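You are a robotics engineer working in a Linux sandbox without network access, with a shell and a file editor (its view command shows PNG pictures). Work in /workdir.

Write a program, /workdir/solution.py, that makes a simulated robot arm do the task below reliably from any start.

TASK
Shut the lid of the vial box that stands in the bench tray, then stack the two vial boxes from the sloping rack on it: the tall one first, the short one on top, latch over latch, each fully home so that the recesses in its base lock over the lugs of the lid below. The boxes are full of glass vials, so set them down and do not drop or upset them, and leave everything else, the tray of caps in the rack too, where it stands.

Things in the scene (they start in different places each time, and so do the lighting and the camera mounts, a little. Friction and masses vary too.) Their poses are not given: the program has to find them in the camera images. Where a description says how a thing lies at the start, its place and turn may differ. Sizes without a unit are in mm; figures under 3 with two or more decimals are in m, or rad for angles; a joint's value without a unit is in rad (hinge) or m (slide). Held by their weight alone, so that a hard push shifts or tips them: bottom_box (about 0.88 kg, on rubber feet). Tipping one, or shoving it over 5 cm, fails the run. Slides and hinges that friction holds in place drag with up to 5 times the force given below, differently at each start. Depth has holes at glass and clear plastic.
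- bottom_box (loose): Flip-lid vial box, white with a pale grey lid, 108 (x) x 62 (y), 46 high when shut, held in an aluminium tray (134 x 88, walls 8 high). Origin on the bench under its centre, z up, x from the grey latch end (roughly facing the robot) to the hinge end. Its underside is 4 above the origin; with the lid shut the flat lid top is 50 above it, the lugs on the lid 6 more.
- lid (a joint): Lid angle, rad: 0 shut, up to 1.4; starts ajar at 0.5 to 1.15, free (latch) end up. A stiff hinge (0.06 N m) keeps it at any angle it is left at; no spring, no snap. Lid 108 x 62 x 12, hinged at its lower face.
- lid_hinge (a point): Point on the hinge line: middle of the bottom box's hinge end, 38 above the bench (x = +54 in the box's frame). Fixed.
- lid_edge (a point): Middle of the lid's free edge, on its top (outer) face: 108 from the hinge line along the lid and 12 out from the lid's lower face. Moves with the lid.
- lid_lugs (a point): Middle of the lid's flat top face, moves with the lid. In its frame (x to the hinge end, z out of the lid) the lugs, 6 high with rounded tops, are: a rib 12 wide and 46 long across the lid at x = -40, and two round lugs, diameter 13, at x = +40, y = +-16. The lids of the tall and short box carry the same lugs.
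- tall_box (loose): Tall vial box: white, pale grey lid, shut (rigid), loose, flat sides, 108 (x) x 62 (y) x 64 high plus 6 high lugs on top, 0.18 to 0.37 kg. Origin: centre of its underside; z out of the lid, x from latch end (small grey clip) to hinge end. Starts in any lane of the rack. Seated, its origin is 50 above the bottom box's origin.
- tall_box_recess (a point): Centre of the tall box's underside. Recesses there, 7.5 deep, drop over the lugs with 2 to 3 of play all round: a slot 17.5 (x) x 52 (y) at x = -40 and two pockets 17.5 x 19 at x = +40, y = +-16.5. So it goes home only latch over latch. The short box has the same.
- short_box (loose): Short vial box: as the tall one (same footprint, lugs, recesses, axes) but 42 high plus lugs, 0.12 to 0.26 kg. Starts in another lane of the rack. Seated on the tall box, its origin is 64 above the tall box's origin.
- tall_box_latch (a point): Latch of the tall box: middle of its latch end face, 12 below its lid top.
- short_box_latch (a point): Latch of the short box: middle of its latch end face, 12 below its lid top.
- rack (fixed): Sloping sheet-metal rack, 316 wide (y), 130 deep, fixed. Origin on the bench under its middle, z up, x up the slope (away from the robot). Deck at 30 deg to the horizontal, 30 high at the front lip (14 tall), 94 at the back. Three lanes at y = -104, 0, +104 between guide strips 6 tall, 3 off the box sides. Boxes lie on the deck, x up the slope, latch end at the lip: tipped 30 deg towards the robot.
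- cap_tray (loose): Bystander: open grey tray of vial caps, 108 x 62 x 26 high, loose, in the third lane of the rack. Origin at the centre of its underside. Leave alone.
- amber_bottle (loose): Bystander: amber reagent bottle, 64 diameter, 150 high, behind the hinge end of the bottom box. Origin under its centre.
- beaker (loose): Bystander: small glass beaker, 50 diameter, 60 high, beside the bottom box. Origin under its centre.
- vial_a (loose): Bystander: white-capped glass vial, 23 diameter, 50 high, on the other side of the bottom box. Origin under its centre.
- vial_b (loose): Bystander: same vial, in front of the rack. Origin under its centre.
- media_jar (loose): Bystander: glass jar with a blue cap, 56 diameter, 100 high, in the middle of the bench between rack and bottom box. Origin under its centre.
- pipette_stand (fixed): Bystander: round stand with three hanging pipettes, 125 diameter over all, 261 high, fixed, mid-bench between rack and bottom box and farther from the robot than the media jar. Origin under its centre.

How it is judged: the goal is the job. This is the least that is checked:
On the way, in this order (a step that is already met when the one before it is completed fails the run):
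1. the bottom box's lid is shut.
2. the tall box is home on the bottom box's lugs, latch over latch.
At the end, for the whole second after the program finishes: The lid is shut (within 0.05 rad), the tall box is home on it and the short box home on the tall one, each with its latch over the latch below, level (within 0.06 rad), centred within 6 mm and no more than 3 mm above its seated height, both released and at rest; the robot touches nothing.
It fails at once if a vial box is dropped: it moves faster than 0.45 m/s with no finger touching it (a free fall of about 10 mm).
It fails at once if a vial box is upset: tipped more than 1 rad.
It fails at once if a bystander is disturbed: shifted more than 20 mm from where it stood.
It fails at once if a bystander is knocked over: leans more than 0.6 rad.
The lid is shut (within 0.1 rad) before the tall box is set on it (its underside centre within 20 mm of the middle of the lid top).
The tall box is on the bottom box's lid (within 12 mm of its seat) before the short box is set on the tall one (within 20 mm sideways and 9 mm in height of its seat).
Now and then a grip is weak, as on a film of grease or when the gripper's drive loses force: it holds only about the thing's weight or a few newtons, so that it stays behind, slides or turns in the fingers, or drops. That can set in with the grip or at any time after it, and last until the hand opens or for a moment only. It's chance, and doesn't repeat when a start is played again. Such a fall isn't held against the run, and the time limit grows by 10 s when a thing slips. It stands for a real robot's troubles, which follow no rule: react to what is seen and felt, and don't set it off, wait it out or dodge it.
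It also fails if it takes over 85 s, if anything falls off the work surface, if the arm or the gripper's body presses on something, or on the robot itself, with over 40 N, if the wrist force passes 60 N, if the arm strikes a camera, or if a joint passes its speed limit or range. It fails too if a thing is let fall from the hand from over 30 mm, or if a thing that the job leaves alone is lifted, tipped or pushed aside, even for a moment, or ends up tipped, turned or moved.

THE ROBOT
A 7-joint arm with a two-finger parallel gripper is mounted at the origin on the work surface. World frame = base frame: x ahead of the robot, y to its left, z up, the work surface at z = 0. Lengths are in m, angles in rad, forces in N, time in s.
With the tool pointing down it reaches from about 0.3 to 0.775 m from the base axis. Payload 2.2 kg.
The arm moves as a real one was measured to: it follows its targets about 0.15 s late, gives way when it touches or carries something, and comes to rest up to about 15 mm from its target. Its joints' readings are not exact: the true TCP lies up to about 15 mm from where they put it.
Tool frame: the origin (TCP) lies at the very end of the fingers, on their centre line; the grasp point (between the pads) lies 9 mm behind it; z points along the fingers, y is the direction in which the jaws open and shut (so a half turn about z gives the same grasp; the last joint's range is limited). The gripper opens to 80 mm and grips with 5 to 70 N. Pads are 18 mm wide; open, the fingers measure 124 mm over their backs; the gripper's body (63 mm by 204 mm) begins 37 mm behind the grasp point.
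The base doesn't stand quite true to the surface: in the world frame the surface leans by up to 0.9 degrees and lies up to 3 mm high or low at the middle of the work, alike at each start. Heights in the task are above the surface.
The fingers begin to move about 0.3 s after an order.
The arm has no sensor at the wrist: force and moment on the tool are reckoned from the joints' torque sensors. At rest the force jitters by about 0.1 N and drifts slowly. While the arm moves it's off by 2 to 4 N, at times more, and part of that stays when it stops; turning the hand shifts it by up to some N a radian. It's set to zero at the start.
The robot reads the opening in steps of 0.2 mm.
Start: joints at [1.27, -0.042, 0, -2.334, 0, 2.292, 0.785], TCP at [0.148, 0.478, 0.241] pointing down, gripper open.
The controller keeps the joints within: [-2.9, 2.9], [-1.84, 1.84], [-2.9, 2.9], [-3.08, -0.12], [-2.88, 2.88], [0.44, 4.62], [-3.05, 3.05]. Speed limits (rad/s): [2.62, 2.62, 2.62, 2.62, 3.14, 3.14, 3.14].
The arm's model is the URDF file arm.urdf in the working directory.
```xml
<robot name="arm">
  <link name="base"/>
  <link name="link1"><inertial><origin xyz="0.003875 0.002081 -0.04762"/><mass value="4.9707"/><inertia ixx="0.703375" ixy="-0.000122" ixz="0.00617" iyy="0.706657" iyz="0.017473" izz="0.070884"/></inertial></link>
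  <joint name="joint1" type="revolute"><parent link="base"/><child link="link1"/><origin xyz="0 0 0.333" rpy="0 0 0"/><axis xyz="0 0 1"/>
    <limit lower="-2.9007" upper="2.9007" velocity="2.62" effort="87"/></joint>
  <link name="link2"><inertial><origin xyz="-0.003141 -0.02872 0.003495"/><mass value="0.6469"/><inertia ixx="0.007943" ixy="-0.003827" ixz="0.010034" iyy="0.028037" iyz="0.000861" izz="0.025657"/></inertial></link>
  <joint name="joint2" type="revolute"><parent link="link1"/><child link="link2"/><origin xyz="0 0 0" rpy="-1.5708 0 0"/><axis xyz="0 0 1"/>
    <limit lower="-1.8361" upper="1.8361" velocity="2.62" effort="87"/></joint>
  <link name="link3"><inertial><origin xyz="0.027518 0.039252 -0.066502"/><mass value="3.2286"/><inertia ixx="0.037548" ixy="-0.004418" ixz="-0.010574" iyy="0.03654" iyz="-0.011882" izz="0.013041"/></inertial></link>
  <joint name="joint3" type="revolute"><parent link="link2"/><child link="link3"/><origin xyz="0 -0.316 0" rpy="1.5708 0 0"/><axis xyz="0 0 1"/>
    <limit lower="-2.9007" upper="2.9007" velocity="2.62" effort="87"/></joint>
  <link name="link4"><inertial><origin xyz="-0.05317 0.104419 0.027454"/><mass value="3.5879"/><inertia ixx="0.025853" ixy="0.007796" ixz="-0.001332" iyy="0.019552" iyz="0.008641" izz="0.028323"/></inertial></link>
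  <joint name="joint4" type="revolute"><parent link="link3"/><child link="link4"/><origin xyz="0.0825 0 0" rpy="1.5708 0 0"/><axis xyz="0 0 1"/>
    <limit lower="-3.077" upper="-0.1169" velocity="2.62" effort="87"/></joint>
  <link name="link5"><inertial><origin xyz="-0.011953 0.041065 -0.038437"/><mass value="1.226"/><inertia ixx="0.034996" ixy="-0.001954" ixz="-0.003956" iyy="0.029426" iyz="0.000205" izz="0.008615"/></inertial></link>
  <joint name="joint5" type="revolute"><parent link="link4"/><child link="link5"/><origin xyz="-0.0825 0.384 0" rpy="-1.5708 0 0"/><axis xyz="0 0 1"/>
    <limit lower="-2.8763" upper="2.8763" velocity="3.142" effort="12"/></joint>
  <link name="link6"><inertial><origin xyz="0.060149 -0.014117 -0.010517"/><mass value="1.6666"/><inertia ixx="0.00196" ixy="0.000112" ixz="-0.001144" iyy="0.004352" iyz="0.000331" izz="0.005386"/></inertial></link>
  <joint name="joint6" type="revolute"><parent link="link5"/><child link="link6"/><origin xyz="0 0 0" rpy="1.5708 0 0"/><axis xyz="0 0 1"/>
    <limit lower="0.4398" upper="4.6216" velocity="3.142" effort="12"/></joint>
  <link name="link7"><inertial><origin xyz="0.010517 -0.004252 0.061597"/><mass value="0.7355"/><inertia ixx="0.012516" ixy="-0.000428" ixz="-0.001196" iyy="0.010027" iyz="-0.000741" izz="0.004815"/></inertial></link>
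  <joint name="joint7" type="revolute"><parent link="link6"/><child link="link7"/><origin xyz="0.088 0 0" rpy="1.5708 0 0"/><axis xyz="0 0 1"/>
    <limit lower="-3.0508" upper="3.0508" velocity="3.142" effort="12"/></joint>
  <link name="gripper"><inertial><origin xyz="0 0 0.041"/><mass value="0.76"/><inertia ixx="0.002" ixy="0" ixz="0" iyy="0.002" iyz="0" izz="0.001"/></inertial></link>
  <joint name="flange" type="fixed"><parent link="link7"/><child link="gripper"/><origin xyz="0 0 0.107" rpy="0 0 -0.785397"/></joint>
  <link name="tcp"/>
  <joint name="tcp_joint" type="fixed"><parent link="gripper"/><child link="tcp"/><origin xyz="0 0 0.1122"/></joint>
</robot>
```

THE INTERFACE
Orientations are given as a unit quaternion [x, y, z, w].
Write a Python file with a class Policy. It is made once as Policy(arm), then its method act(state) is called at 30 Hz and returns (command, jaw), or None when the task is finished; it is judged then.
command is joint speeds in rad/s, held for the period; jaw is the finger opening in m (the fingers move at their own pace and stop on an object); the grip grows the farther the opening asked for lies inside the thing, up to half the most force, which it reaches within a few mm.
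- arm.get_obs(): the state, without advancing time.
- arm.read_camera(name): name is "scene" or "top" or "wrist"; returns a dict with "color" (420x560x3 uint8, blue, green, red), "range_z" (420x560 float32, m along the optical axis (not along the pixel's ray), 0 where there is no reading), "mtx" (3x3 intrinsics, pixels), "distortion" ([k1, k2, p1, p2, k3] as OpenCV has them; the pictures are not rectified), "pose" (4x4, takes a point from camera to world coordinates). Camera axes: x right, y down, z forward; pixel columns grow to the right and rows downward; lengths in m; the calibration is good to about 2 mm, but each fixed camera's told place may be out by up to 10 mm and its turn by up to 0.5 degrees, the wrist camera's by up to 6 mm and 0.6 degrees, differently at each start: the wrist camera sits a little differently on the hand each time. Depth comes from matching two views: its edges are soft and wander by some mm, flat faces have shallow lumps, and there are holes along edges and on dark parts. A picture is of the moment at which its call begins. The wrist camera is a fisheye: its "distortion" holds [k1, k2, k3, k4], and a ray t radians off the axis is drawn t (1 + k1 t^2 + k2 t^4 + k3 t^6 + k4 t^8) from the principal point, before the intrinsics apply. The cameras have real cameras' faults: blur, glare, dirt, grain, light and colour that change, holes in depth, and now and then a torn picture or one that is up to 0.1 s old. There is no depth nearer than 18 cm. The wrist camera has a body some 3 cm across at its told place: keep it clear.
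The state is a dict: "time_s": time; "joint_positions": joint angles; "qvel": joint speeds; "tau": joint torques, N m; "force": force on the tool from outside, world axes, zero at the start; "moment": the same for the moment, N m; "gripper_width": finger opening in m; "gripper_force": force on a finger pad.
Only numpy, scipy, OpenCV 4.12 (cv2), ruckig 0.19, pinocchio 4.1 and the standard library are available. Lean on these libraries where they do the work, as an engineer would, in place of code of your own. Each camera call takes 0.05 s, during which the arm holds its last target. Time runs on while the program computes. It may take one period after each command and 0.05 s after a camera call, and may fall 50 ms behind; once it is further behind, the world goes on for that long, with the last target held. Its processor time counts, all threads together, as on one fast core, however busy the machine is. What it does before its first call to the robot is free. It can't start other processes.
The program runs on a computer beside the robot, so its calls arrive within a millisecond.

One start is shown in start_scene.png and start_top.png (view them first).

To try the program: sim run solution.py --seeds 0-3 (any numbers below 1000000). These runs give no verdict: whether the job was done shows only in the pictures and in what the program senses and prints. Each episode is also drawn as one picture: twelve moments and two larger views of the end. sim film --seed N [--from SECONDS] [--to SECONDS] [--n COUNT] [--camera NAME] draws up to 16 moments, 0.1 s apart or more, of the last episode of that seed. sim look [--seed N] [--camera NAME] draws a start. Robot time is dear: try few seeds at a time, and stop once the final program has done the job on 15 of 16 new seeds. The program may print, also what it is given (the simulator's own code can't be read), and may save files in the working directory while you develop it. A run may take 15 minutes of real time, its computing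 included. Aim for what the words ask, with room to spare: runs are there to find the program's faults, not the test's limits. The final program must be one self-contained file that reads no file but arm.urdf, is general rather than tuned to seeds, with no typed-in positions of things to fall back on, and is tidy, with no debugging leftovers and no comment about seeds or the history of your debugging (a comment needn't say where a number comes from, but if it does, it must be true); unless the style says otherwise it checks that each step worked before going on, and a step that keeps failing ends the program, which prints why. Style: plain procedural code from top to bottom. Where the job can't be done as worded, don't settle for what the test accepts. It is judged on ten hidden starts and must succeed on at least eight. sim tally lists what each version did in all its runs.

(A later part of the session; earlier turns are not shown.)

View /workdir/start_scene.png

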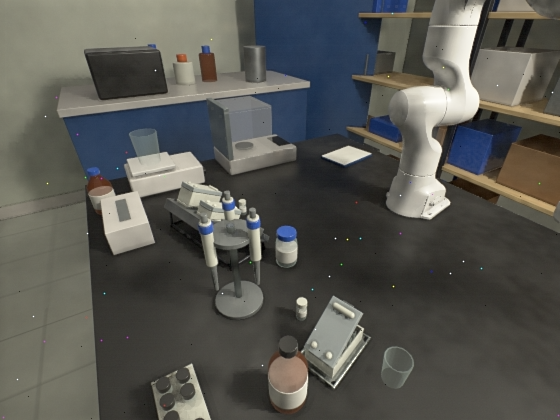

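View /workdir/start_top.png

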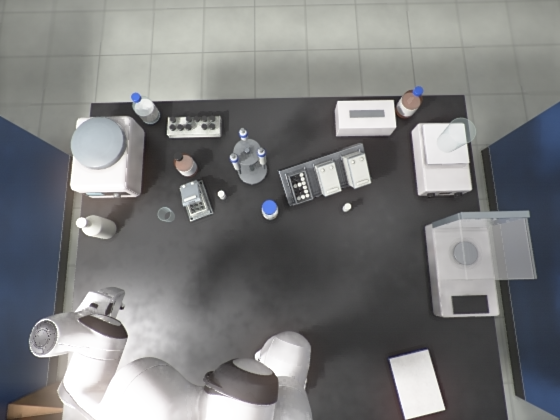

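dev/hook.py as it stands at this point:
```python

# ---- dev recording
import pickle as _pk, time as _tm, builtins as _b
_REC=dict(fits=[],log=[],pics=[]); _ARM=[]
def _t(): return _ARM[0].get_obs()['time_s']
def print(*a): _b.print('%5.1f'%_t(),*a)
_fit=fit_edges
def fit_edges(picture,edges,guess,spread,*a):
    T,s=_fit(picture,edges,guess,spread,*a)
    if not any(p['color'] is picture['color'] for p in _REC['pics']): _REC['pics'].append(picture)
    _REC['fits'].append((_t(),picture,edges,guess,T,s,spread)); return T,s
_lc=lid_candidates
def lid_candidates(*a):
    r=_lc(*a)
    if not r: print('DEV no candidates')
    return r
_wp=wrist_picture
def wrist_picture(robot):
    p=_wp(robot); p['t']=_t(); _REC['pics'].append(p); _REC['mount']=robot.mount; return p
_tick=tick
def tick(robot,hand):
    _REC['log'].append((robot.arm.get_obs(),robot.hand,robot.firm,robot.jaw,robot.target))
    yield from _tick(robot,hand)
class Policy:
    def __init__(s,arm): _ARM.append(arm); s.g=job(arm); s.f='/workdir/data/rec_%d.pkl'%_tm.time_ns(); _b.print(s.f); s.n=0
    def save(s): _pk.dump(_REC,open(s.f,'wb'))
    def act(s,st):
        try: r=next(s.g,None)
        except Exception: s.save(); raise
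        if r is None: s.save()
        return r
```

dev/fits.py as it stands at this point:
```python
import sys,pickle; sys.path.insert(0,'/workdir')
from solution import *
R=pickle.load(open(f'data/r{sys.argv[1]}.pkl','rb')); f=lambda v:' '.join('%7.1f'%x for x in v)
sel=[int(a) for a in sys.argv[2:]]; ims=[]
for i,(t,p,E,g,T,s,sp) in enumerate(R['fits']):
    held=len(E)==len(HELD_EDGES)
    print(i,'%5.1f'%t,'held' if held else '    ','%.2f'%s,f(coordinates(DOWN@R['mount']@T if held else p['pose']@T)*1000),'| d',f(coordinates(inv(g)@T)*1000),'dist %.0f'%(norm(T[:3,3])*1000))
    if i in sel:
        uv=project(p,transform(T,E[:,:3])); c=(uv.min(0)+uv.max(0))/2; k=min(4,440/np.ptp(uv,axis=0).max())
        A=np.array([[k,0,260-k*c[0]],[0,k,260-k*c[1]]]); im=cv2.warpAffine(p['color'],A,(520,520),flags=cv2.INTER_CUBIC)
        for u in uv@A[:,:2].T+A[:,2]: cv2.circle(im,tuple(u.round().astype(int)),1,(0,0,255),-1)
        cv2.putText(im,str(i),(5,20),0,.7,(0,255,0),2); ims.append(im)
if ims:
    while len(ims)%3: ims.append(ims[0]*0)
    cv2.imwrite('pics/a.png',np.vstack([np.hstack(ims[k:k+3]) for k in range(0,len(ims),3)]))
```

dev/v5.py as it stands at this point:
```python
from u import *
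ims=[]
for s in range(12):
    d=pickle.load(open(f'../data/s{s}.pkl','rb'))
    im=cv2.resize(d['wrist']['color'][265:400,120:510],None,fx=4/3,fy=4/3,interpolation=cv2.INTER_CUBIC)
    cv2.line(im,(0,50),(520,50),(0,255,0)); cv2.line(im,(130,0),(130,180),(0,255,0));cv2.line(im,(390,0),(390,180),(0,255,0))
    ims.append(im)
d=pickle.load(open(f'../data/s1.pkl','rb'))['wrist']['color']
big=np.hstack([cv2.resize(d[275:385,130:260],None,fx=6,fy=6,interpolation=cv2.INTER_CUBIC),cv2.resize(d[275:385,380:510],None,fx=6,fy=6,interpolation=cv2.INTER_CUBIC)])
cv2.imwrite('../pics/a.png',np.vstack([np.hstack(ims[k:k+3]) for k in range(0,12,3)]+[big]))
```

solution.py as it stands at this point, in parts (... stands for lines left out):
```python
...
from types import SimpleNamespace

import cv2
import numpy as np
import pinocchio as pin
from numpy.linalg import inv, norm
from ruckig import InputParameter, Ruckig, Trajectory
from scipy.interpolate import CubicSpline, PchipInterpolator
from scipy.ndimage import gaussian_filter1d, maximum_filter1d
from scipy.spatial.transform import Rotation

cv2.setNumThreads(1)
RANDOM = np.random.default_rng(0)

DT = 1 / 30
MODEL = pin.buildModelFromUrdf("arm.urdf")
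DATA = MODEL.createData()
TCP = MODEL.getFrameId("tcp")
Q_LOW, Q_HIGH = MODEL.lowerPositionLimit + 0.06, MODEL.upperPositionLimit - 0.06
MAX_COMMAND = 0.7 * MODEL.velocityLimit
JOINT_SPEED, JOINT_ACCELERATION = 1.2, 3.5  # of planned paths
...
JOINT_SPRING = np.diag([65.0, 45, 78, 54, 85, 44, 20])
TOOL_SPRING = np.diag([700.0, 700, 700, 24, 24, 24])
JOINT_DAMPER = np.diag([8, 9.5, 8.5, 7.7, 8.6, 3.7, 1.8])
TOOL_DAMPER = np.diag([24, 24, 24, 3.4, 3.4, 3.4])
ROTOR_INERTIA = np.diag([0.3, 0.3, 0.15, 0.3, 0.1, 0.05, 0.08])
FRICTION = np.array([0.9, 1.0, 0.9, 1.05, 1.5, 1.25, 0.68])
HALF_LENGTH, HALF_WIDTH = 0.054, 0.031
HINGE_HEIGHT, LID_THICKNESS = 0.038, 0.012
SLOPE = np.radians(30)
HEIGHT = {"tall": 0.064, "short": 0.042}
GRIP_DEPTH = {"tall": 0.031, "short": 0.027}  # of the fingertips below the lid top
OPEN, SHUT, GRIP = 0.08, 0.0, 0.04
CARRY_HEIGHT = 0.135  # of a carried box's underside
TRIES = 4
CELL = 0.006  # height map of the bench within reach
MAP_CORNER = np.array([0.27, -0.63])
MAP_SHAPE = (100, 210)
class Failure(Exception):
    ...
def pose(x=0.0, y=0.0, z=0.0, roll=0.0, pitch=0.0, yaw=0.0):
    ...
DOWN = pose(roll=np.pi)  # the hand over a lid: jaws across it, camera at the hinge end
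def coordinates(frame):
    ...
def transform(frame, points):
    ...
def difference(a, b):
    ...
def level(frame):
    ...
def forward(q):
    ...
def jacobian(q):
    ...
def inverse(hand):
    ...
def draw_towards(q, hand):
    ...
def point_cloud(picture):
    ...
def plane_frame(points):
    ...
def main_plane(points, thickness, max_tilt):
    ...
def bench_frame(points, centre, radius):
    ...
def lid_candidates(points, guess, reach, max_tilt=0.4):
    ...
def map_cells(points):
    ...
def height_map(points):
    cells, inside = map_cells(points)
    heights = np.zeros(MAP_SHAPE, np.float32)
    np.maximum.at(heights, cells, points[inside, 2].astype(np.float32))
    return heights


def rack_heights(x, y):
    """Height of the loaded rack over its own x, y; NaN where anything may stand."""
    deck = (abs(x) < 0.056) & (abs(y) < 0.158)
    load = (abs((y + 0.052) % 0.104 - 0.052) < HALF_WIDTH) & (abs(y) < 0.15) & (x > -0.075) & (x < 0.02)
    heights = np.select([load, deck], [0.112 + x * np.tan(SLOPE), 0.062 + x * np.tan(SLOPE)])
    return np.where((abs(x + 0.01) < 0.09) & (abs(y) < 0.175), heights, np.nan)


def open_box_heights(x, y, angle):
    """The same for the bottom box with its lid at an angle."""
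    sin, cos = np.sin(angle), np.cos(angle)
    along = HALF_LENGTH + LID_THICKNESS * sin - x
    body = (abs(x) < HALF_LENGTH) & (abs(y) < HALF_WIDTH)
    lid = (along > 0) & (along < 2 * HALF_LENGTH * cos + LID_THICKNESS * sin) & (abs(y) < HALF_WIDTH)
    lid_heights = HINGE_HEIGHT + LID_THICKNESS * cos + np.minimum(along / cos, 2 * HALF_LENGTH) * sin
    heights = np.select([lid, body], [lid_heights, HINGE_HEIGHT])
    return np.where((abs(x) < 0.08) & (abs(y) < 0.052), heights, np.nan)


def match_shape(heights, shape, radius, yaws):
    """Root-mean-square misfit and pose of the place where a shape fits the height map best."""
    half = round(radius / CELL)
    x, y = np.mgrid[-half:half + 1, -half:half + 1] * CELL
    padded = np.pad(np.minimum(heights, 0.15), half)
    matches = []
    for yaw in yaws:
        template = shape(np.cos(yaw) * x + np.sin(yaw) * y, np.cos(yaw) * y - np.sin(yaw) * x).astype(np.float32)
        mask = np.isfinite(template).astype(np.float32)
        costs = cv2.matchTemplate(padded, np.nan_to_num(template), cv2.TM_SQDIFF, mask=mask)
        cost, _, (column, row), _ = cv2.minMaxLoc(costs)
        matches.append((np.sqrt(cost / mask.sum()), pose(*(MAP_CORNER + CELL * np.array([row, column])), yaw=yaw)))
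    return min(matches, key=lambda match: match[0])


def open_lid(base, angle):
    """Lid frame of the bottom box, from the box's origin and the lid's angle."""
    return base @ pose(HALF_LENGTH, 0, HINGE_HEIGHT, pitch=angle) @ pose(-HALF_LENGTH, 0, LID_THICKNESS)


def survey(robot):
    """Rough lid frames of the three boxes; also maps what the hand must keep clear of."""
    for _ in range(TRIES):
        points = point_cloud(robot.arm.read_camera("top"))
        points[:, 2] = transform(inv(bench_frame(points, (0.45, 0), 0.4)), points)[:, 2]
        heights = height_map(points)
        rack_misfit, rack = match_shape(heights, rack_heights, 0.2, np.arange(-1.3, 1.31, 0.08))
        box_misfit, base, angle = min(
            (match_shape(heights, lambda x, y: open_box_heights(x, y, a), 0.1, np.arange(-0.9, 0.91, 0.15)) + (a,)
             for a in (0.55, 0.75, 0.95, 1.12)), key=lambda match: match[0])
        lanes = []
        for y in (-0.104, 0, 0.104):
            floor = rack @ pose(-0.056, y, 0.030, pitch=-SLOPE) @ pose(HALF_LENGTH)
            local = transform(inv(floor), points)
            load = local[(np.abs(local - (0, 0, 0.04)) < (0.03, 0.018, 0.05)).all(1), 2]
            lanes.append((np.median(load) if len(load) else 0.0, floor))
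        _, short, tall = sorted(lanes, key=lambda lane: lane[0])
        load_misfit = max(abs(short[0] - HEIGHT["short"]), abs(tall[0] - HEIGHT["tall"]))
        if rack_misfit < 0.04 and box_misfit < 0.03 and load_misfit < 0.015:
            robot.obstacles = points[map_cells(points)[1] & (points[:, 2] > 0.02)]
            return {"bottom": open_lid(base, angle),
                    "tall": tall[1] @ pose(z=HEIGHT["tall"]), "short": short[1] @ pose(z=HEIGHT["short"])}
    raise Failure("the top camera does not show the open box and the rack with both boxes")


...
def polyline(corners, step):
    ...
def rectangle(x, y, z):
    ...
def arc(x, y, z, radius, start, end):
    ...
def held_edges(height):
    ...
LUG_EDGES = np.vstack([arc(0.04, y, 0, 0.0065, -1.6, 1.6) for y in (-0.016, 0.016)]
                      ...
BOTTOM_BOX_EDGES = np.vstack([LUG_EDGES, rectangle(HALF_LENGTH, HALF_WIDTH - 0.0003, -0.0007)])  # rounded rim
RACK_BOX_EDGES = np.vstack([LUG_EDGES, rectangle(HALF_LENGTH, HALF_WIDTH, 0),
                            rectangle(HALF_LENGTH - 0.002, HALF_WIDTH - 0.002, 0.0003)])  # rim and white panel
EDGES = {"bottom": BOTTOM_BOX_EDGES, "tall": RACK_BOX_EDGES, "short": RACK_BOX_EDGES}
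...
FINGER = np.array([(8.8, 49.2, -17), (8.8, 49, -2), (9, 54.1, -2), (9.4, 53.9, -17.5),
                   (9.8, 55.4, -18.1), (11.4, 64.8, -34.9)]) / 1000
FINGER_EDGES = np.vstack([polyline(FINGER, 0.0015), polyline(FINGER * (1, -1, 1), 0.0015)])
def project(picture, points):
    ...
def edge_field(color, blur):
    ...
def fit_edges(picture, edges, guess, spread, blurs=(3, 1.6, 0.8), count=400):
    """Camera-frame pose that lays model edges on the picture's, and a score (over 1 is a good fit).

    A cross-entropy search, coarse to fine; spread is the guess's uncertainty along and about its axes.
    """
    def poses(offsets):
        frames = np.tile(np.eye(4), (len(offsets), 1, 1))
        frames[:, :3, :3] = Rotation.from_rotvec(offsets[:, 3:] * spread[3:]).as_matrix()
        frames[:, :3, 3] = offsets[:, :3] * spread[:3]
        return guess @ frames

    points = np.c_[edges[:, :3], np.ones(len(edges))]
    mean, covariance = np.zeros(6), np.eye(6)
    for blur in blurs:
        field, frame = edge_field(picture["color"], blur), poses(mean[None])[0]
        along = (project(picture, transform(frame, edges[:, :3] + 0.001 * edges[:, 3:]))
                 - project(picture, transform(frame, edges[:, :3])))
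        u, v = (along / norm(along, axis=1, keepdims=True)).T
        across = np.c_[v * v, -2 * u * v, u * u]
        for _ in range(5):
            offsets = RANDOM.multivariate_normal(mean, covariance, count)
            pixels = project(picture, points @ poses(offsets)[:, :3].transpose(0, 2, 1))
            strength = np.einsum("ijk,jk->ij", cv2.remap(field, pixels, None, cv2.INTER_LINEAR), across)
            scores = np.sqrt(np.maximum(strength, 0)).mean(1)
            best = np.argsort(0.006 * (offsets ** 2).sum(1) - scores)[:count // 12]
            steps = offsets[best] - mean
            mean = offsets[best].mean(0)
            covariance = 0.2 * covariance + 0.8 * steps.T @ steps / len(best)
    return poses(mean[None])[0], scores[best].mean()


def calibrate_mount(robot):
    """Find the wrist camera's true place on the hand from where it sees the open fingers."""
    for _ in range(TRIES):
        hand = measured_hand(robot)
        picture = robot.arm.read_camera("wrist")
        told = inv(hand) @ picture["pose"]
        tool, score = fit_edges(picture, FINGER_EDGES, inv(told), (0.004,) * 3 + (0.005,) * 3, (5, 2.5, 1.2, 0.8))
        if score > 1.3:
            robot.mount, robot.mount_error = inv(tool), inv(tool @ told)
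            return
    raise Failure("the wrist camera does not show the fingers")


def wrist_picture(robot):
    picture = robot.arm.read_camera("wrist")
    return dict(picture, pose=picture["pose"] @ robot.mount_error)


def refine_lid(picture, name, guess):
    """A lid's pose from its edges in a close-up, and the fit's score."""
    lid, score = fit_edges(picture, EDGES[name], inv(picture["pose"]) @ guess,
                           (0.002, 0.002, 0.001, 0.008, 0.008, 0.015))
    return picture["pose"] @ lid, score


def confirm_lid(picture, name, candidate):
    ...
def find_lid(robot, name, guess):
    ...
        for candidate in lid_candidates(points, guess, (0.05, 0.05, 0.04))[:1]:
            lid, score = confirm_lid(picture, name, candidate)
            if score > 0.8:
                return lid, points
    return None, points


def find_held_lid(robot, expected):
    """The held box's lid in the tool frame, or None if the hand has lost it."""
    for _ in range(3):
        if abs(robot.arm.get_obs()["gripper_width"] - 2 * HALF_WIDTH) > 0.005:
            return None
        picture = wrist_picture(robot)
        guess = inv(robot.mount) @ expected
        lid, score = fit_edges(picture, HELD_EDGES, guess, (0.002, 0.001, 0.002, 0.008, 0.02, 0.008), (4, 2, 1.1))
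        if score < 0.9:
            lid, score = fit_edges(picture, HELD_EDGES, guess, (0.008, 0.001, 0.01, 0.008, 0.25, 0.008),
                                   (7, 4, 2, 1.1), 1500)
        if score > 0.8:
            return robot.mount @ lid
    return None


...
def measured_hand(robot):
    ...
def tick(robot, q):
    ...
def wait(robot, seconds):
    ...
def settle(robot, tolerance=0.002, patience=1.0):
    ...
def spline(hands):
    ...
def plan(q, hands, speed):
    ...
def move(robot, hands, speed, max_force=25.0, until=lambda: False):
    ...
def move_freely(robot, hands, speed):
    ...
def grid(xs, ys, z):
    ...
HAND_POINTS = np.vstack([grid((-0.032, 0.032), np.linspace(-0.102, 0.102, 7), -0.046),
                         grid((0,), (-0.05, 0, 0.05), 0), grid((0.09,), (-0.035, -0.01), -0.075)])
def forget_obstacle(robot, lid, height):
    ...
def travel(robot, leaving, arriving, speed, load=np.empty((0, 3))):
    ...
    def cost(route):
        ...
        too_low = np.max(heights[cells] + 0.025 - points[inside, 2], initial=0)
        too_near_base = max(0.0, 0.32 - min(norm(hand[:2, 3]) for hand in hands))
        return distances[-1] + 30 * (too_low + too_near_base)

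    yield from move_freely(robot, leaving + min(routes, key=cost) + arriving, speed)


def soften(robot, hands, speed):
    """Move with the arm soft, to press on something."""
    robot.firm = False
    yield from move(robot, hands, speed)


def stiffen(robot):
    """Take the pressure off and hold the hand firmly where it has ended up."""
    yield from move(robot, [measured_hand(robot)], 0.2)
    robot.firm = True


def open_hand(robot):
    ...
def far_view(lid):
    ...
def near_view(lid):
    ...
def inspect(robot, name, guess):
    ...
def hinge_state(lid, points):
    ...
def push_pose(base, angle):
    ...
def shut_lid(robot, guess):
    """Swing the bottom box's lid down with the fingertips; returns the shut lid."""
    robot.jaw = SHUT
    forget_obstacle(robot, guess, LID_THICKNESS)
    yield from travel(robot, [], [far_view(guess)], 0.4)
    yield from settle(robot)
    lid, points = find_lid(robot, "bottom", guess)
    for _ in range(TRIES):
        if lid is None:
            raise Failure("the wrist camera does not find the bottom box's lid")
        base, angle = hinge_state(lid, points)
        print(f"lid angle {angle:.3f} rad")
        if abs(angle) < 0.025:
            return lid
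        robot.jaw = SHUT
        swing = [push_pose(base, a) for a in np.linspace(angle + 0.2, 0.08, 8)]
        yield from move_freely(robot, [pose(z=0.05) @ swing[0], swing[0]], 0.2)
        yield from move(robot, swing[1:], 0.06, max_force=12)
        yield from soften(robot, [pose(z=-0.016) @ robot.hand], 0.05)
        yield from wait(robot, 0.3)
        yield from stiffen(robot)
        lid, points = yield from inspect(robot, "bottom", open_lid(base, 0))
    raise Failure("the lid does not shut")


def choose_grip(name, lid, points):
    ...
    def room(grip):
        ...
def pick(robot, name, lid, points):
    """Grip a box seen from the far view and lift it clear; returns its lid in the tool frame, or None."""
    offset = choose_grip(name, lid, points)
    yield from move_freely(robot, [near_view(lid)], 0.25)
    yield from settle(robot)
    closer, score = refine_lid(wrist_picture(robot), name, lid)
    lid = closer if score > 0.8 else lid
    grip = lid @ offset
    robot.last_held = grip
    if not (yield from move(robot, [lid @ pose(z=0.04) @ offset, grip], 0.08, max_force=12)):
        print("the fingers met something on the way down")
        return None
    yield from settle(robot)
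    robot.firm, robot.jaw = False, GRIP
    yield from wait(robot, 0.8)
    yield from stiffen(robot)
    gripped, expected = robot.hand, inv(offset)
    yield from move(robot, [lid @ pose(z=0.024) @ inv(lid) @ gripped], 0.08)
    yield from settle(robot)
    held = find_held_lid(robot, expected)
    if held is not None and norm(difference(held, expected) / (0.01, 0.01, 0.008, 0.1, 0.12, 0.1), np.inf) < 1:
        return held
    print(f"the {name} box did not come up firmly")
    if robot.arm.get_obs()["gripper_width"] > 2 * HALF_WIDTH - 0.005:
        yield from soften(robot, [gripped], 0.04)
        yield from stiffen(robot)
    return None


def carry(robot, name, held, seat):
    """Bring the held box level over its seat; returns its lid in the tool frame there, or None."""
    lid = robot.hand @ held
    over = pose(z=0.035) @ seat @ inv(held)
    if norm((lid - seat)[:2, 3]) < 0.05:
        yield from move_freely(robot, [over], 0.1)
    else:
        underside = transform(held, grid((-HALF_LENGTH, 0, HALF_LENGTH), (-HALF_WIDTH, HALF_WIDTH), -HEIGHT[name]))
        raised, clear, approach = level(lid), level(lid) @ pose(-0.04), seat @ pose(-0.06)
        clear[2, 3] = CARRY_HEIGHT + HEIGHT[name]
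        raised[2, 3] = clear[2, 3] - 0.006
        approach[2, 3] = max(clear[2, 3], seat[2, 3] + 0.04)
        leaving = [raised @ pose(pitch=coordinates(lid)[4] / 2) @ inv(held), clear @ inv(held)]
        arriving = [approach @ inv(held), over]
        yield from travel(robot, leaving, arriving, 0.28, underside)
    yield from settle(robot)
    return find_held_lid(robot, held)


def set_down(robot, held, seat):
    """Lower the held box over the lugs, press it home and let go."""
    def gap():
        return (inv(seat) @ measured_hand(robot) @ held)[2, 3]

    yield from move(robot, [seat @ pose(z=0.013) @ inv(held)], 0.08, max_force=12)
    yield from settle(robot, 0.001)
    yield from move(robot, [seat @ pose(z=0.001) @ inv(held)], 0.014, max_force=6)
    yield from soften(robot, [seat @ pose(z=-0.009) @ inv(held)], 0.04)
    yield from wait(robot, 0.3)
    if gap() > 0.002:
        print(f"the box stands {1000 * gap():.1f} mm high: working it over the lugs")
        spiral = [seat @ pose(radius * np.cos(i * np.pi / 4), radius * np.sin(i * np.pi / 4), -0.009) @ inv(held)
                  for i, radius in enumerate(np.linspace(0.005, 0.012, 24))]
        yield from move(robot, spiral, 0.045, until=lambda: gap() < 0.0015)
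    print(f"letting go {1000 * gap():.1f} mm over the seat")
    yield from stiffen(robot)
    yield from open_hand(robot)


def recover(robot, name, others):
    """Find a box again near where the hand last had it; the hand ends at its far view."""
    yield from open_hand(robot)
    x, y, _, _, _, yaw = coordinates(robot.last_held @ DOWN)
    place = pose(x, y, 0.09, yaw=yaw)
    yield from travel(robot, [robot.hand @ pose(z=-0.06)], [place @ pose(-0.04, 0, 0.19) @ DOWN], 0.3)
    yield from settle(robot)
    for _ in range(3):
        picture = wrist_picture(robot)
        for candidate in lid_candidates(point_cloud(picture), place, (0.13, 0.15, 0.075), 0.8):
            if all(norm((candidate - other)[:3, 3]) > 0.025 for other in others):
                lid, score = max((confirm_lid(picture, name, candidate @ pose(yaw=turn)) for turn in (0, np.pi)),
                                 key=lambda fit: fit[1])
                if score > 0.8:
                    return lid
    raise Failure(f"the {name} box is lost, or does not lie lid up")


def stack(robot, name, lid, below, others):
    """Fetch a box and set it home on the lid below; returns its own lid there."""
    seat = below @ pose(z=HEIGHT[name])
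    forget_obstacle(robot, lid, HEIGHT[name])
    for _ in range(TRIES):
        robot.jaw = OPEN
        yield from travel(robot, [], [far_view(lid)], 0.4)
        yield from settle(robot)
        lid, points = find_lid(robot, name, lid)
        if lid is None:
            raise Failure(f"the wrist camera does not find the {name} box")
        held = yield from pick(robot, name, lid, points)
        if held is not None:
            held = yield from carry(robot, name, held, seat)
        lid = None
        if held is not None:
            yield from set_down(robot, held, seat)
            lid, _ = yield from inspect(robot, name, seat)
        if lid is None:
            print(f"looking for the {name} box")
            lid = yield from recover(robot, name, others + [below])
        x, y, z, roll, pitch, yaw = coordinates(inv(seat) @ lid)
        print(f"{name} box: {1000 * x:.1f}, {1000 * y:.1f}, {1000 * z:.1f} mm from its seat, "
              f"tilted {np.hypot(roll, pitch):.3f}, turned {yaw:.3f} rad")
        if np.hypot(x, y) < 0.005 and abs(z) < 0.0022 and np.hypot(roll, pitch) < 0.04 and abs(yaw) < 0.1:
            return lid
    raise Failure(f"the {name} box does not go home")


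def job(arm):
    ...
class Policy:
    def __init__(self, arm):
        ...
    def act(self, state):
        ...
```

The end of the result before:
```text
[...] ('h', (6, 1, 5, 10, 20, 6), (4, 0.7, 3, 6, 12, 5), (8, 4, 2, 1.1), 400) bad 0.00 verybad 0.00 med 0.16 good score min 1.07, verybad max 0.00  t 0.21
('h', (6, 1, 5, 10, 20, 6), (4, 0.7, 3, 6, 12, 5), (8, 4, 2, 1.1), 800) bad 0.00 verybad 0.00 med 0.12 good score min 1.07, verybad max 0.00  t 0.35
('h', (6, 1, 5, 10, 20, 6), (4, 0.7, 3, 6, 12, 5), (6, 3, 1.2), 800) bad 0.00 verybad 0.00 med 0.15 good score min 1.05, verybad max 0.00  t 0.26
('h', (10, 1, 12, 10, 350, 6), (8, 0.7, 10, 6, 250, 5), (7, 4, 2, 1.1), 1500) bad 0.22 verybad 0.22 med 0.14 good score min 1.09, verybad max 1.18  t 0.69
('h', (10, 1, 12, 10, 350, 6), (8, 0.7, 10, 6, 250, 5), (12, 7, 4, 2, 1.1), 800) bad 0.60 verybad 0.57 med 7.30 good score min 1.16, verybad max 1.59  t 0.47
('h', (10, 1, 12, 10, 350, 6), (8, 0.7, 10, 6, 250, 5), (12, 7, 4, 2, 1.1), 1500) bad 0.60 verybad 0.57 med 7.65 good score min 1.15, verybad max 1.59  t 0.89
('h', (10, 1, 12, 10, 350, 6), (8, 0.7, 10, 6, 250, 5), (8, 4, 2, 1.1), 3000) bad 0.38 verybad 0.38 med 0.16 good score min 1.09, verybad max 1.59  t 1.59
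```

```bash
cd /workdir; python3 - <<'E'
s=open('solution.py').read()
def between(a,b,new):
    global s
    i=s.index(a); j=s.index(b,i); s=s[:i]+new+s[j:]
def rep(a,b):
    global s
    assert a in s,a
    s=s.replace(a,b)
rep("(0.002, 0.002, 0.001, 0.008, 0.008, 0.015))","(0.005, 0.004, 0.0025, 0.008, 0.008, 0.012))")
rep('''        field, frame = edge_field(picture["color"], blur), poses(mean[None])[0]
''','''        if blur not in picture["fields"]:
            picture["fields"][blur] = edge_field(picture["color"], blur)
        field, frame = picture["fields"][blur], poses(mean[None])[0]
''')
rep('''        picture = robot.arm.read_camera("wrist")
        told =''','''        picture = dict(robot.arm.read_camera("wrist"), fields={})
        told =''')
rep('''pose=picture["pose"] @ robot.mount_error)''','''pose=picture["pose"] @ robot.mount_error, fields={})''')
between("def find_held_lid(","\n\n# ------",'''def holding(robot):
    return robot.arm.get_obs()["gripper_width"] > 2 * HALF_WIDTH - 0.005


def find_held_lid(robot, name, expected):
    """The held box's lid in the tool frame: near where expected, unless a slipped pose fits clearly better."""
    edges, to_camera = held_edges(HEIGHT[name]), inv(robot.mount)
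    fits = []
    for _ in range(2):
        picture = wrist_picture(robot)
        fits.append(fit_edges(picture, edges, to_camera @ expected,
                              (0.004, 0.0007, 0.003, 0.006, 0.012, 0.005), (4, 2, 1.1)))
        if fits[-1][1] > 1.2:
            return robot.mount @ fits[-1][0]
    for turn in np.arange(-0.48, 0.61, 0.12):
        for drop in (0.002, 0.014):
            slipped = DOWN @ pose(z=0.009, pitch=turn) @ pose(z=GRIP_DEPTH[name] - 0.009 - drop)
            lid, score = fit_edges(picture, edges, to_camera @ slipped,
                                   (0.005, 0.0007, 0.005, 0.006, 0.04, 0.005), (4, 2, 1.1), 150)
            fits.append((lid, score - 0.08))
    return robot.mount @ max(fits, key=lambda fit: fit[1])[0]
''')
between("    gripped, expected = robot.hand","def carry(",'''    if not holding(robot):
        print(f"the fingers missed the {name} box")
        return None
    gripped, before = robot.hand, find_held_lid(robot, name, inv(offset))
    yield from move(robot, [lid @ pose(z=0.022) @ inv(lid) @ gripped], 0.08)
    yield from settle(robot)
    if holding(robot):
        held = find_held_lid(robot, name, before)
        slip = difference(held, before)
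        if norm(slip[:3]) < 0.005 and norm(slip[3:]) < 0.08:
            return held
        yield from press(robot, gripped)
        yield from stiffen(robot)
    print(f"the {name} box slipped as it was lifted")
    return None


''')
rep("    return find_held_lid(robot, held)\n","    return find_held_lid(robot, name, held) if holding(robot) else None\n")
between("def soften(","def stiffen(",'''def press(robot, hand):
    """Move softly towards a pose, and no farther once something holds the hand back by about 10 N."""
    robot.firm = False
    yield from move(robot, [hand], 0.04, until=lambda: norm(difference(robot.hand, measured_hand(robot))[:3]) > 0.011)
    yield from wait(robot, 0.3)


''')
rep('''        yield from soften(robot, [pose(z=-0.016) @ robot.hand], 0.05)
        yield from wait(robot, 0.3)
''','''        yield from press(robot, push_pose(base, -0.2))
''')
between("def set_down(","def recover(",'''def set_down(robot, name, held, seat):
    """Lower the held box over the lugs, press it home and let go."""
    def gap():
        return (inv(seat) @ measured_hand(robot) @ held)[2, 3]

    if (yield from move(robot, [seat @ pose(z=0.013) @ inv(held)], 0.08, max_force=10)):
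        yield from settle(robot, 0.001)
        yield from move(robot, [seat @ pose(z=0.001) @ inv(held)], 0.014, max_force=6)
    yield from press(robot, seat @ pose(z=-0.01) @ inv(held))
    if abs(gap()) > HOME_GAP and holding(robot):
        held = find_held_lid(robot, name, held)
    if HOME_GAP < gap() < 0.009 and holding(robot):
        print(f"the {name} box stands {1000 * gap():.1f} mm high: working it over the lugs")
        spiral = [pose(radius * np.cos(i * np.pi / 4), radius * np.sin(i * np.pi / 4)) @ robot.hand
                  for i, radius in enumerate(np.linspace(0.005, 0.012, 20))]
        yield from move(robot, spiral, 0.045, until=lambda: gap() < 0.7 * HOME_GAP)
    print(f"letting go {1000 * gap():.1f} mm over the seat")
    yield from stiffen(robot)
    yield from open_hand(robot)


''')
rep("set_down(robot, held, seat)","set_down(robot, name, held, seat)")
rep("TRIES = 4","HOME_GAP = 0.0022  # a box that stands higher over its seat is caught on a lug\nTRIES = 4")
rep("np.hypot(x, y) < 0.005 and abs(z) < 0.0022","np.hypot(x, y) < 0.006 and abs(z) < HOME_GAP")
rep("if abs(angle) < 0.025:","if angle < 0.03:")
open('solution.py','w').write(s)
h=open('dev/hook.py').read()
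h=h.replace("def save(s): ","def save(s):\n        for p in _REC['pics']: p['fields']={}\n        ")
h=h.replace("_REC['fits'].append((","(a[1:]==(150,) and s<1) or _REC['fits'].append((")
h=h.replace("class Policy","""_fh=find_held_lid
def find_held_lid(robot,name,e):
    t=_t(); r=_fh(robot,name,e); _REC.setdefault('held',[]).append((t,name,_REC['pics'][-1],e,r))
    d=coordinates(inv(e)@r)*1000
    if norm(d[:3])>3 or abs(d[4])>30: print('DEV held',np.round(coordinates(DOWN@r)*1000,1),'change',np.round(d,1),'%.1fs'%(_t()-t))
    return r
class Policy""")
open('dev/hook.py','w').write(h)
f=open('dev/fits.py').read().replace("held=len(E)==len(HELD_EDGES)","held=i>0 and E[:,0].min()>0")
open('dev/fits.py','w').write(f)
E
cat > dev/t10.py <<'E'
import sys,pickle,time; sys.path.insert(0,'/workdir')
from solution import *
for s in range(12):
    d=pickle.load(open(f'data/s{s}.pkl','rb')); o=[]
    for cam in ('top','top2'):
        P=point_cloud(d[cam]); P[:,2]=transform(inv(bench_frame(P,(.45,0),.4)),P)[:,2]
        f=lambda H:min((match_shape(H,lambda x,y:open_box_heights(x,y,a),.1,np.arange(-.9,.91,.15))+(a,) for a in (.55,.75,.95,1.12)),key=lambda m:m[0])
        m=f(height_map(P)); m2=f(height_map(P[norm(P[:,:2]-m[1][:2,3],axis=1)>.08]))
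        o.append('%.4f a%.2f yaw%.2f | %.4f %s'%(m[0],m[2],coordinates(m[1])[5],m2[0],m2[1][:2,3].round(2)))
    print(s,*o)
E
OMP_NUM_THREADS=1 python3 dev/t10.py
```

```text
0 0.0192 a0.95 yaw0.30 | 0.0304 [0.43 0.01] 0.0179 a0.75 yaw0.30 | 0.0295 [0.43 0.02]
1 0.0197 a0.95 yaw-0.15 | 0.0285 [0.38 0.05] 0.0199 a0.95 yaw-0.15 | 0.0275 [0.37 0.04]
2 0.0254 a1.12 yaw-0.15 | 0.0294 [ 0.41 -0.05] 0.0214 a1.12 yaw-0.15 | 0.0296 [ 0.41 -0.05]
3 0.0216 a1.12 yaw-0.30 | 0.0312 [ 0.83 -0.26] 0.0226 a1.12 yaw-0.30 | 0.0318 [0.44 0.02]
4 0.0202 a0.95 yaw-0.30 | 0.0302 [ 0.82 -0.26] 0.0197 a0.95 yaw-0.30 | 0.0298 [ 0.82 -0.26]
5 0.0209 a0.75 yaw-0.45 | 0.0291 [0.4  0.04] 0.0200 a0.75 yaw-0.45 | 0.0288 [ 0.4  -0.01]
6 0.0176 a0.75 yaw0.00 | 0.0294 [0.4  0.01] 0.0195 a0.55 yaw-0.15 | 0.0298 [0.38 0.01]
7 0.0197 a0.55 yaw0.30 | 0.0288 [0.37 0.05] 0.0189 a0.75 yaw0.30 | 0.0299 [0.37 0.05]
8 0.0263 a1.12 yaw0.00 | 0.0280 [ 0.38 -0.05] 0.0255 a1.12 yaw0.00 | 0.0298 [ 0.38 -0.05]
9 0.0172 a0.75 yaw0.30 | 0.0295 [ 0.45 -0.04] 0.0187 a0.75 yaw0.30 | 0.0298 [ 0.45 -0.04]
10 0.0231 a1.12 yaw0.30 | 0.0290 [0.46 0.01] 0.0226 a1.12 yaw0.30 | 0.0289 [ 0.45 -0.04]
11 0.0178 a0.55 yaw-0.30 | 0.0297 [ 0.82 -0.25] 0.0181 a0.55 yaw-0.30 | 0.0287 [ 0.39 -0.01]
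```

```bash
cd /workdir; cat > dev/t10.py <<'E'
import sys,pickle,time; sys.path.insert(0,'/workdir')
from solution import *
from multiprocessing import Pool
def run(a):
  k,knee,close=a; o=[]
  c=lambda h:np.minimum(h,knee)+k*np.clip(h-knee,0,.15-knee)
  for s in range(12):
    d=pickle.load(open(f'data/s{s}.pkl','rb'))
    for cam in ('top','top2'):
        P=point_cloud(d[cam]); P[:,2]=transform(inv(bench_frame(P,(.45,0),.4)),P)[:,2]
        cl=lambda H:cv2.morphologyEx(H,cv2.MORPH_CLOSE,np.ones((close,close)))
        f=lambda H:min((match_shape(c(cl(H)).astype(np.float32),lambda x,y:c(open_box_heights(x,y,a)),.1,np.arange(-.75,.76,.15))+(a,) for a in (.55,.75,.95,1.12)),key=lambda m:m[0])
        m=f(height_map(P)); m2=f(height_map(P[norm(P[:,:2]-m[1][:2,3],axis=1)>.08]))
        o.append((m[0],m2[0],m[2]))
  o=np.array(o); return a,o[:,0].max().round(4),o[:,1].min().round(4),(o[:,1]/o[:,0]).min().round(2),o[::2,2]
with Pool(4) as P:
  for r in P.map(run,[(k,knee,cl) for k,knee in ((1,.036),(.4,.036),(.2,.036),(.2,.028),(.1,.028),(.12,.02)) for cl in (1,3)]): print(r)
E
OMP_NUM_THREADS=1 python3 dev/t10.py
```

```text
((1, 0.036, 1), np.float64(0.0263), np.float64(0.0275), np.float64(1.07), array([0.95, 0.95, 1.12, 1.12, 0.95, 0.75, 0.75, 0.55, 1.12, 0.75, 1.12,
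       0.55]))
((1, 0.036, 3), np.float64(0.0237), np.float64(0.026), np.float64(1.17), array([0.95, 0.95, 1.12, 1.12, 0.95, 0.75, 0.75, 0.55, 1.12, 0.75, 1.12,
       0.55]))
((0.4, 0.036, 1), np.float64(0.0177), np.float64(0.0198), np.float64(1.15), array([0.95, 0.95, 1.12, 1.12, 0.95, 0.75, 0.75, 0.55, 1.12, 0.75, 1.12,
       0.55]))
((0.4, 0.036, 3), np.float64(0.0179), np.float64(0.0183), np.float64(1.08), array([0.75, 0.95, 1.12, 1.12, 0.95, 0.75, 0.75, 0.55, 1.12, 0.75, 1.12,
       0.55]))
((0.2, 0.036, 1), np.float64(0.0153), np.float64(0.0179), np.float64(1.2), array([0.95, 0.95, 1.12, 1.12, 0.95, 0.75, 0.75, 0.75, 1.12, 0.75, 1.12,
       0.55]))
((0.2, 0.036, 3), np.float64(0.0162), np.float64(0.0164), np.float64(1.05), array([0.95, 0.95, 1.12, 1.12, 0.95, 0.75, 0.75, 0.55, 1.12, 0.75, 1.12,
       0.55]))
((0.2, 0.028, 1), np.float64(0.0131), np.float64(0.0148), np.float64(1.16), array([0.95, 0.95, 1.12, 1.12, 0.95, 0.75, 0.75, 0.75, 1.12, 0.75, 1.12,
       0.55]))
((0.2, 0.028, 3), np.float64(0.014), np.float64(0.0133), np.float64(1.0), array([0.95, 0.95, 1.12, 1.12, 0.95, 0.75, 0.75, 0.55, 1.12, 0.75, 1.12,
       0.55]))
((0.1, 0.028, 1), np.float64(0.0118), np.float64(0.0134), np.float64(1.17), array([0.95, 1.12, 1.12, 1.12, 1.12, 0.75, 0.75, 0.75, 1.12, 0.75, 1.12,
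       0.95]))
((0.1, 0.028, 3), np.float64(0.0128), np.float64(0.0121), np.float64(1.01), array([0.95, 0.95, 1.12, 1.12, 0.95, 0.55, 0.75, 0.95, 1.12, 0.95, 1.12,
       0.55]))
((0.12, 0.02, 1), np.float64(0.0098), np.float64(0.0104), np.float64(1.1), array([0.95, 0.95, 1.12, 1.12, 0.95, 0.75, 0.75, 0.75, 1.12, 0.75, 1.12,
       0.55]))
((0.12, 0.02, 3), np.float64(0.01), np.float64(0.0093), np.float64(1.0), array([0.55, 1.12, 0.75, 1.12, 0.95, 0.55, 0.75, 0.75, 1.12, 1.12, 0.75,
       1.12]))
```

```bash
cd /workdir; python3 - <<'E'
s=open('solution.py').read()
def between(a,b,new):
    global s
    i=s.index(a); j=s.index(b,i); s=s[:i]+new+s[j:]
def rep(a,b):
    global s
    assert a in s,a
    s=s.replace(a,b)
between("def match_shape(","def open_lid(",'''def match_shape(heights, shape, radius, yaws):
    """Score (1 at best) and pose of the place where a shape explains the most of the height map.

    A raised cell at the shape's height counts for it, and any cell at another height against it.
    """
    half, layer = round(radius / CELL), 0.008
    levels = np.arange(20)[:, None, None]
    x, y = np.mgrid[-half:half + 1, -half:half + 1] * CELL
    size = [fft.next_fast_len(n + half) for n in MAP_SHAPE]
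    scene = fft.rfft2((np.minimum(np.round(heights / layer), 19) == levels).astype(np.float32), size)
    matches = []
    for yaw in yaws:
        model = shape(np.cos(yaw) * x + np.sin(yaw) * y, np.cos(yaw) * y - np.sin(yaw) * x) / layer
        low, high = (spread(np.nan_to_num(model), np.ones((3, 3))) for spread in (cv2.erode, cv2.dilate))
        agrees = (levels > low - 1.3) & (levels < high + 1.3)
        votes = np.where(agrees, levels > 2, -1) * np.isfinite(model) / np.sum(model > 2)
        spectrum = (scene * fft.rfft2(votes[:, ::-1, ::-1].astype(np.float32), size)).sum(0)
        _, score, _, (column, row) = cv2.minMaxLoc(fft.irfft2(spectrum, size)[half:, half:])
        matches.append((score, pose(*(MAP_CORNER + CELL * np.array([row, column])), yaw=yaw)))
    return max(matches, key=lambda match: match[0])


''')
rep("from scipy.interpolate","from scipy import fft\nfrom scipy.interpolate")
rep("rack_misfit, rack =","rack_score, rack =");rep("box_misfit, base, angle = min(","box_score, base, angle = max(")
rep("rack_misfit < 0.04 and box_misfit < 0.03","rack_score > 0.4 and box_score > 0.4")
open('solution.py','w').write(s)
E
cat > dev/t10.py <<'E'
import sys,pickle,time; sys.path.insert(0,'/workdir')
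from solution import *
for s in range(12):
    d=pickle.load(open(f'data/s{s}.pkl','rb')); o=[]
    for cam in ('top','top2'):
        P=point_cloud(d[cam]); P[:,2]=transform(inv(bench_frame(P,(.45,0),.4)),P)[:,2]
        f=lambda H:max((match_shape(H,lambda x,y:open_box_heights(x,y,a),.1,np.arange(-.9,.91,.15))+(a,) for a in (.55,.75,.95,1.12)),key=lambda m:m[0])
        g=lambda H:match_shape(H,rack_heights,.2,np.arange(-1.3,1.31,.08))
        def cut(m,r): Q=P.copy(); Q[norm(P[:,:2]-m[1][:2,3],axis=1)<r,2]=0; return height_map(Q)
        t=time.time(); m=f(height_map(P)); k=g(height_map(P)); t=time.time()-t; m2=f(cut(m,.08)); k2=g(cut(k,.18))
        o.append('box %.2f (%.2f) %s a%.2f yaw%.2f rack %.2f (%.2f) %s %.2f|'%(m[0],m2[0],m[1][:2,3].round(3),m[2],coordinates(m[1])[5],k[0],k2[0],k[1][:2,3].round(3),coordinates(k[1])[5]))
    print(s,*o,'%.1f'%t)
E
OMP_NUM_THREADS=1 python3 dev/t10.py
```

```text
0 box 0.80 (0.28) [ 0.48 -0.24] a0.95 yaw0.15 rack 0.32 (0.11) [0.636 0.306] -0.50| box 0.84 (0.30) [ 0.48 -0.24] a0.95 yaw0.15 rack 0.33 (0.10) [0.636 0.306] -0.50| 0.6
1 box 0.92 (0.35) [0.432 0.378] a0.95 yaw-0.15 rack 0.39 (0.13) [ 0.516 -0.192] 0.14| box 0.88 (0.30) [0.432 0.378] a0.95 yaw-0.15 rack 0.37 (0.11) [ 0.522 -0.186] 0.14| 0.5
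2 box 0.66 (0.31) [ 0.474 -0.312] a1.12 yaw-0.45 rack 0.40 (0.11) [0.492 0.24 ] -0.42| box 0.76 (0.27) [ 0.48  -0.312] a0.95 yaw-0.45 rack 0.41 (0.09) [0.492 0.24 ] -0.42| 0.7
3 box 0.66 (0.38) [0.558 0.18 ] a0.95 yaw-0.30 rack 0.45 (0.08) [ 0.48  -0.282] -0.26| box 0.79 (0.32) [0.558 0.18 ] a0.95 yaw-0.30 rack 0.44 (0.08) [ 0.48  -0.282] -0.26| 0.6
4 box 0.74 (0.38) [ 0.54 -0.15] a0.95 yaw-0.30 rack 0.41 (0.08) [0.486 0.192] 0.06| box 0.77 (0.36) [ 0.54 -0.15] a0.95 yaw-0.30 rack 0.39 (0.09) [0.486 0.192] 0.06| 0.5
5 box 0.97 (0.30) [0.444 0.372] a0.75 yaw-0.45 rack 0.45 (0.09) [ 0.486 -0.258] -0.50| box 1.04 (0.37) [0.444 0.372] a0.75 yaw-0.45 rack 0.46 (0.08) [ 0.486 -0.258] -0.50| 0.5
6 box 0.91 (0.34) [ 0.486 -0.306] a0.75 yaw-0.15 rack 0.41 (0.09) [0.63 0.12] -0.50| box 0.91 (0.37) [ 0.486 -0.306] a0.75 yaw-0.15 rack 0.39 (0.08) [0.63 0.12] -0.50| 0.6
7 box 0.98 (0.33) [0.498 0.192] a0.75 yaw0.30 rack 0.44 (0.08) [ 0.522 -0.138] -0.10| box 1.02 (0.30) [0.498 0.192] a0.75 yaw0.30 rack 0.44 (0.09) [ 0.522 -0.138] -0.10| 0.5
8 box 0.59 (0.36) [ 0.51  -0.276] a1.12 yaw-0.15 rack 0.38 (0.10) [0.582 0.222] 0.06| box 0.56 (0.38) [ 0.51  -0.276] a1.12 yaw-0.15 rack 0.37 (0.09) [0.57  0.222] -0.18| 0.6
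9 box 0.90 (0.33) [0.498 0.306] a0.75 yaw0.30 rack 0.38 (0.10) [ 0.624 -0.276] -0.10| box 0.94 (0.31) [0.498 0.306] a0.75 yaw0.30 rack 0.36 (0.10) [ 0.618 -0.27 ] -0.18| 0.4
10 box 0.65 (0.33) [ 0.606 -0.156] a0.95 yaw0.30 rack 0.41 (0.09) [0.546 0.252] -0.50| box 0.63 (0.36) [ 0.606 -0.156] a0.95 yaw0.30 rack 0.42 (0.10) [0.558 0.252] -0.34| 0.5
11 box 1.04 (0.37) [ 0.408 -0.342] a0.55 yaw-0.30 rack 0.42 (0.11) [0.546 0.21 ] -0.82| box 1.06 (0.38) [ 0.408 -0.342] a0.55 yaw-0.30 rack 0.42 (0.11) [0.552 0.21 ] -0.82| 0.6
```

```bash
cd /workdir; python3 - <<'E'
s=open('solution.py').read()
i=s.index("def rack_heights("); j=s.index("def open_box_heights(")
s=s[:i]+'''def rack_heights(x, y):
    """Height of the rack and the bench round it over the rack's own x, y; NaN where anything may stand."""
    deck = (abs(x) < 0.056) & (abs(y) < 0.158)
    load = (abs((y + 0.052) % 0.104 - 0.052) < HALF_WIDTH) & (abs(y) < 0.15) & (x > -0.095) & (x < 0.035)
    heights = np.where(deck, 0.062 + x * np.tan(SLOPE), 0)
    return np.where((abs(x) < 0.085) & (abs(y) < 0.18) & ~load, heights, np.nan)


'''+s[j:]
s=s.replace("np.arange(-1.3, 1.31, 0.08)","np.arange(-1.3, 1.31, 0.06)")
open('solution.py','w').write(s)
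E
sed -i 's/1.31,.08/1.31,.06/' dev/t10.py; OMP_NUM_THREADS=1 python3 dev/t10.py | sed 's/box [^r]*rack/rack/g'
```

```text
0 rack 0.36 (0.12) [0.63  0.306] -0.46| rack 0.37 (0.12) [0.63  0.306] -0.46| 0.7
1 rack 0.59 (0.15) [ 0.516 -0.192] 0.08| rack 0.59 (0.14) [ 0.51  -0.192] 0.08| 0.6
2 rack 0.49 (0.12) [0.486 0.24 ] -0.46| rack 0.44 (0.14) [0.492 0.24 ] -0.46| 0.7
3 rack 0.58 (0.15) [ 0.474 -0.276] -0.28| rack 0.59 (0.13) [ 0.474 -0.276] -0.28| 0.6
4 rack 0.65 (0.13) [0.474 0.192] 0.08| rack 0.63 (0.12) [0.474 0.192] 0.08| 0.5
5 rack 0.61 (0.14) [ 0.498 -0.264] -0.34| rack 0.60 (0.13) [ 0.498 -0.264] -0.34| 0.7
6 rack 0.49 (0.15) [0.618 0.12 ] -0.52| rack 0.49 (0.14) [0.624 0.126] -0.52| 0.6
7 rack 0.64 (0.13) [ 0.516 -0.138] -0.10| rack 0.67 (0.12) [ 0.516 -0.138] -0.10| 0.7
8 rack 0.56 (0.13) [0.576 0.222] 0.02| rack 0.60 (0.14) [0.576 0.222] 0.02| 0.5
9 rack 0.60 (0.14) [ 0.612 -0.27 ] -0.16| rack 0.61 (0.15) [ 0.612 -0.27 ] -0.16| 0.6
10 rack 0.46 (0.14) [0.546 0.252] -0.28| rack 0.48 (0.14) [0.546 0.252] -0.28| 0.7
11 rack 0.52 (0.14) [0.546 0.21 ] -0.76| rack 0.44 (0.13) [0.546 0.21 ] -0.76| 0.5
```

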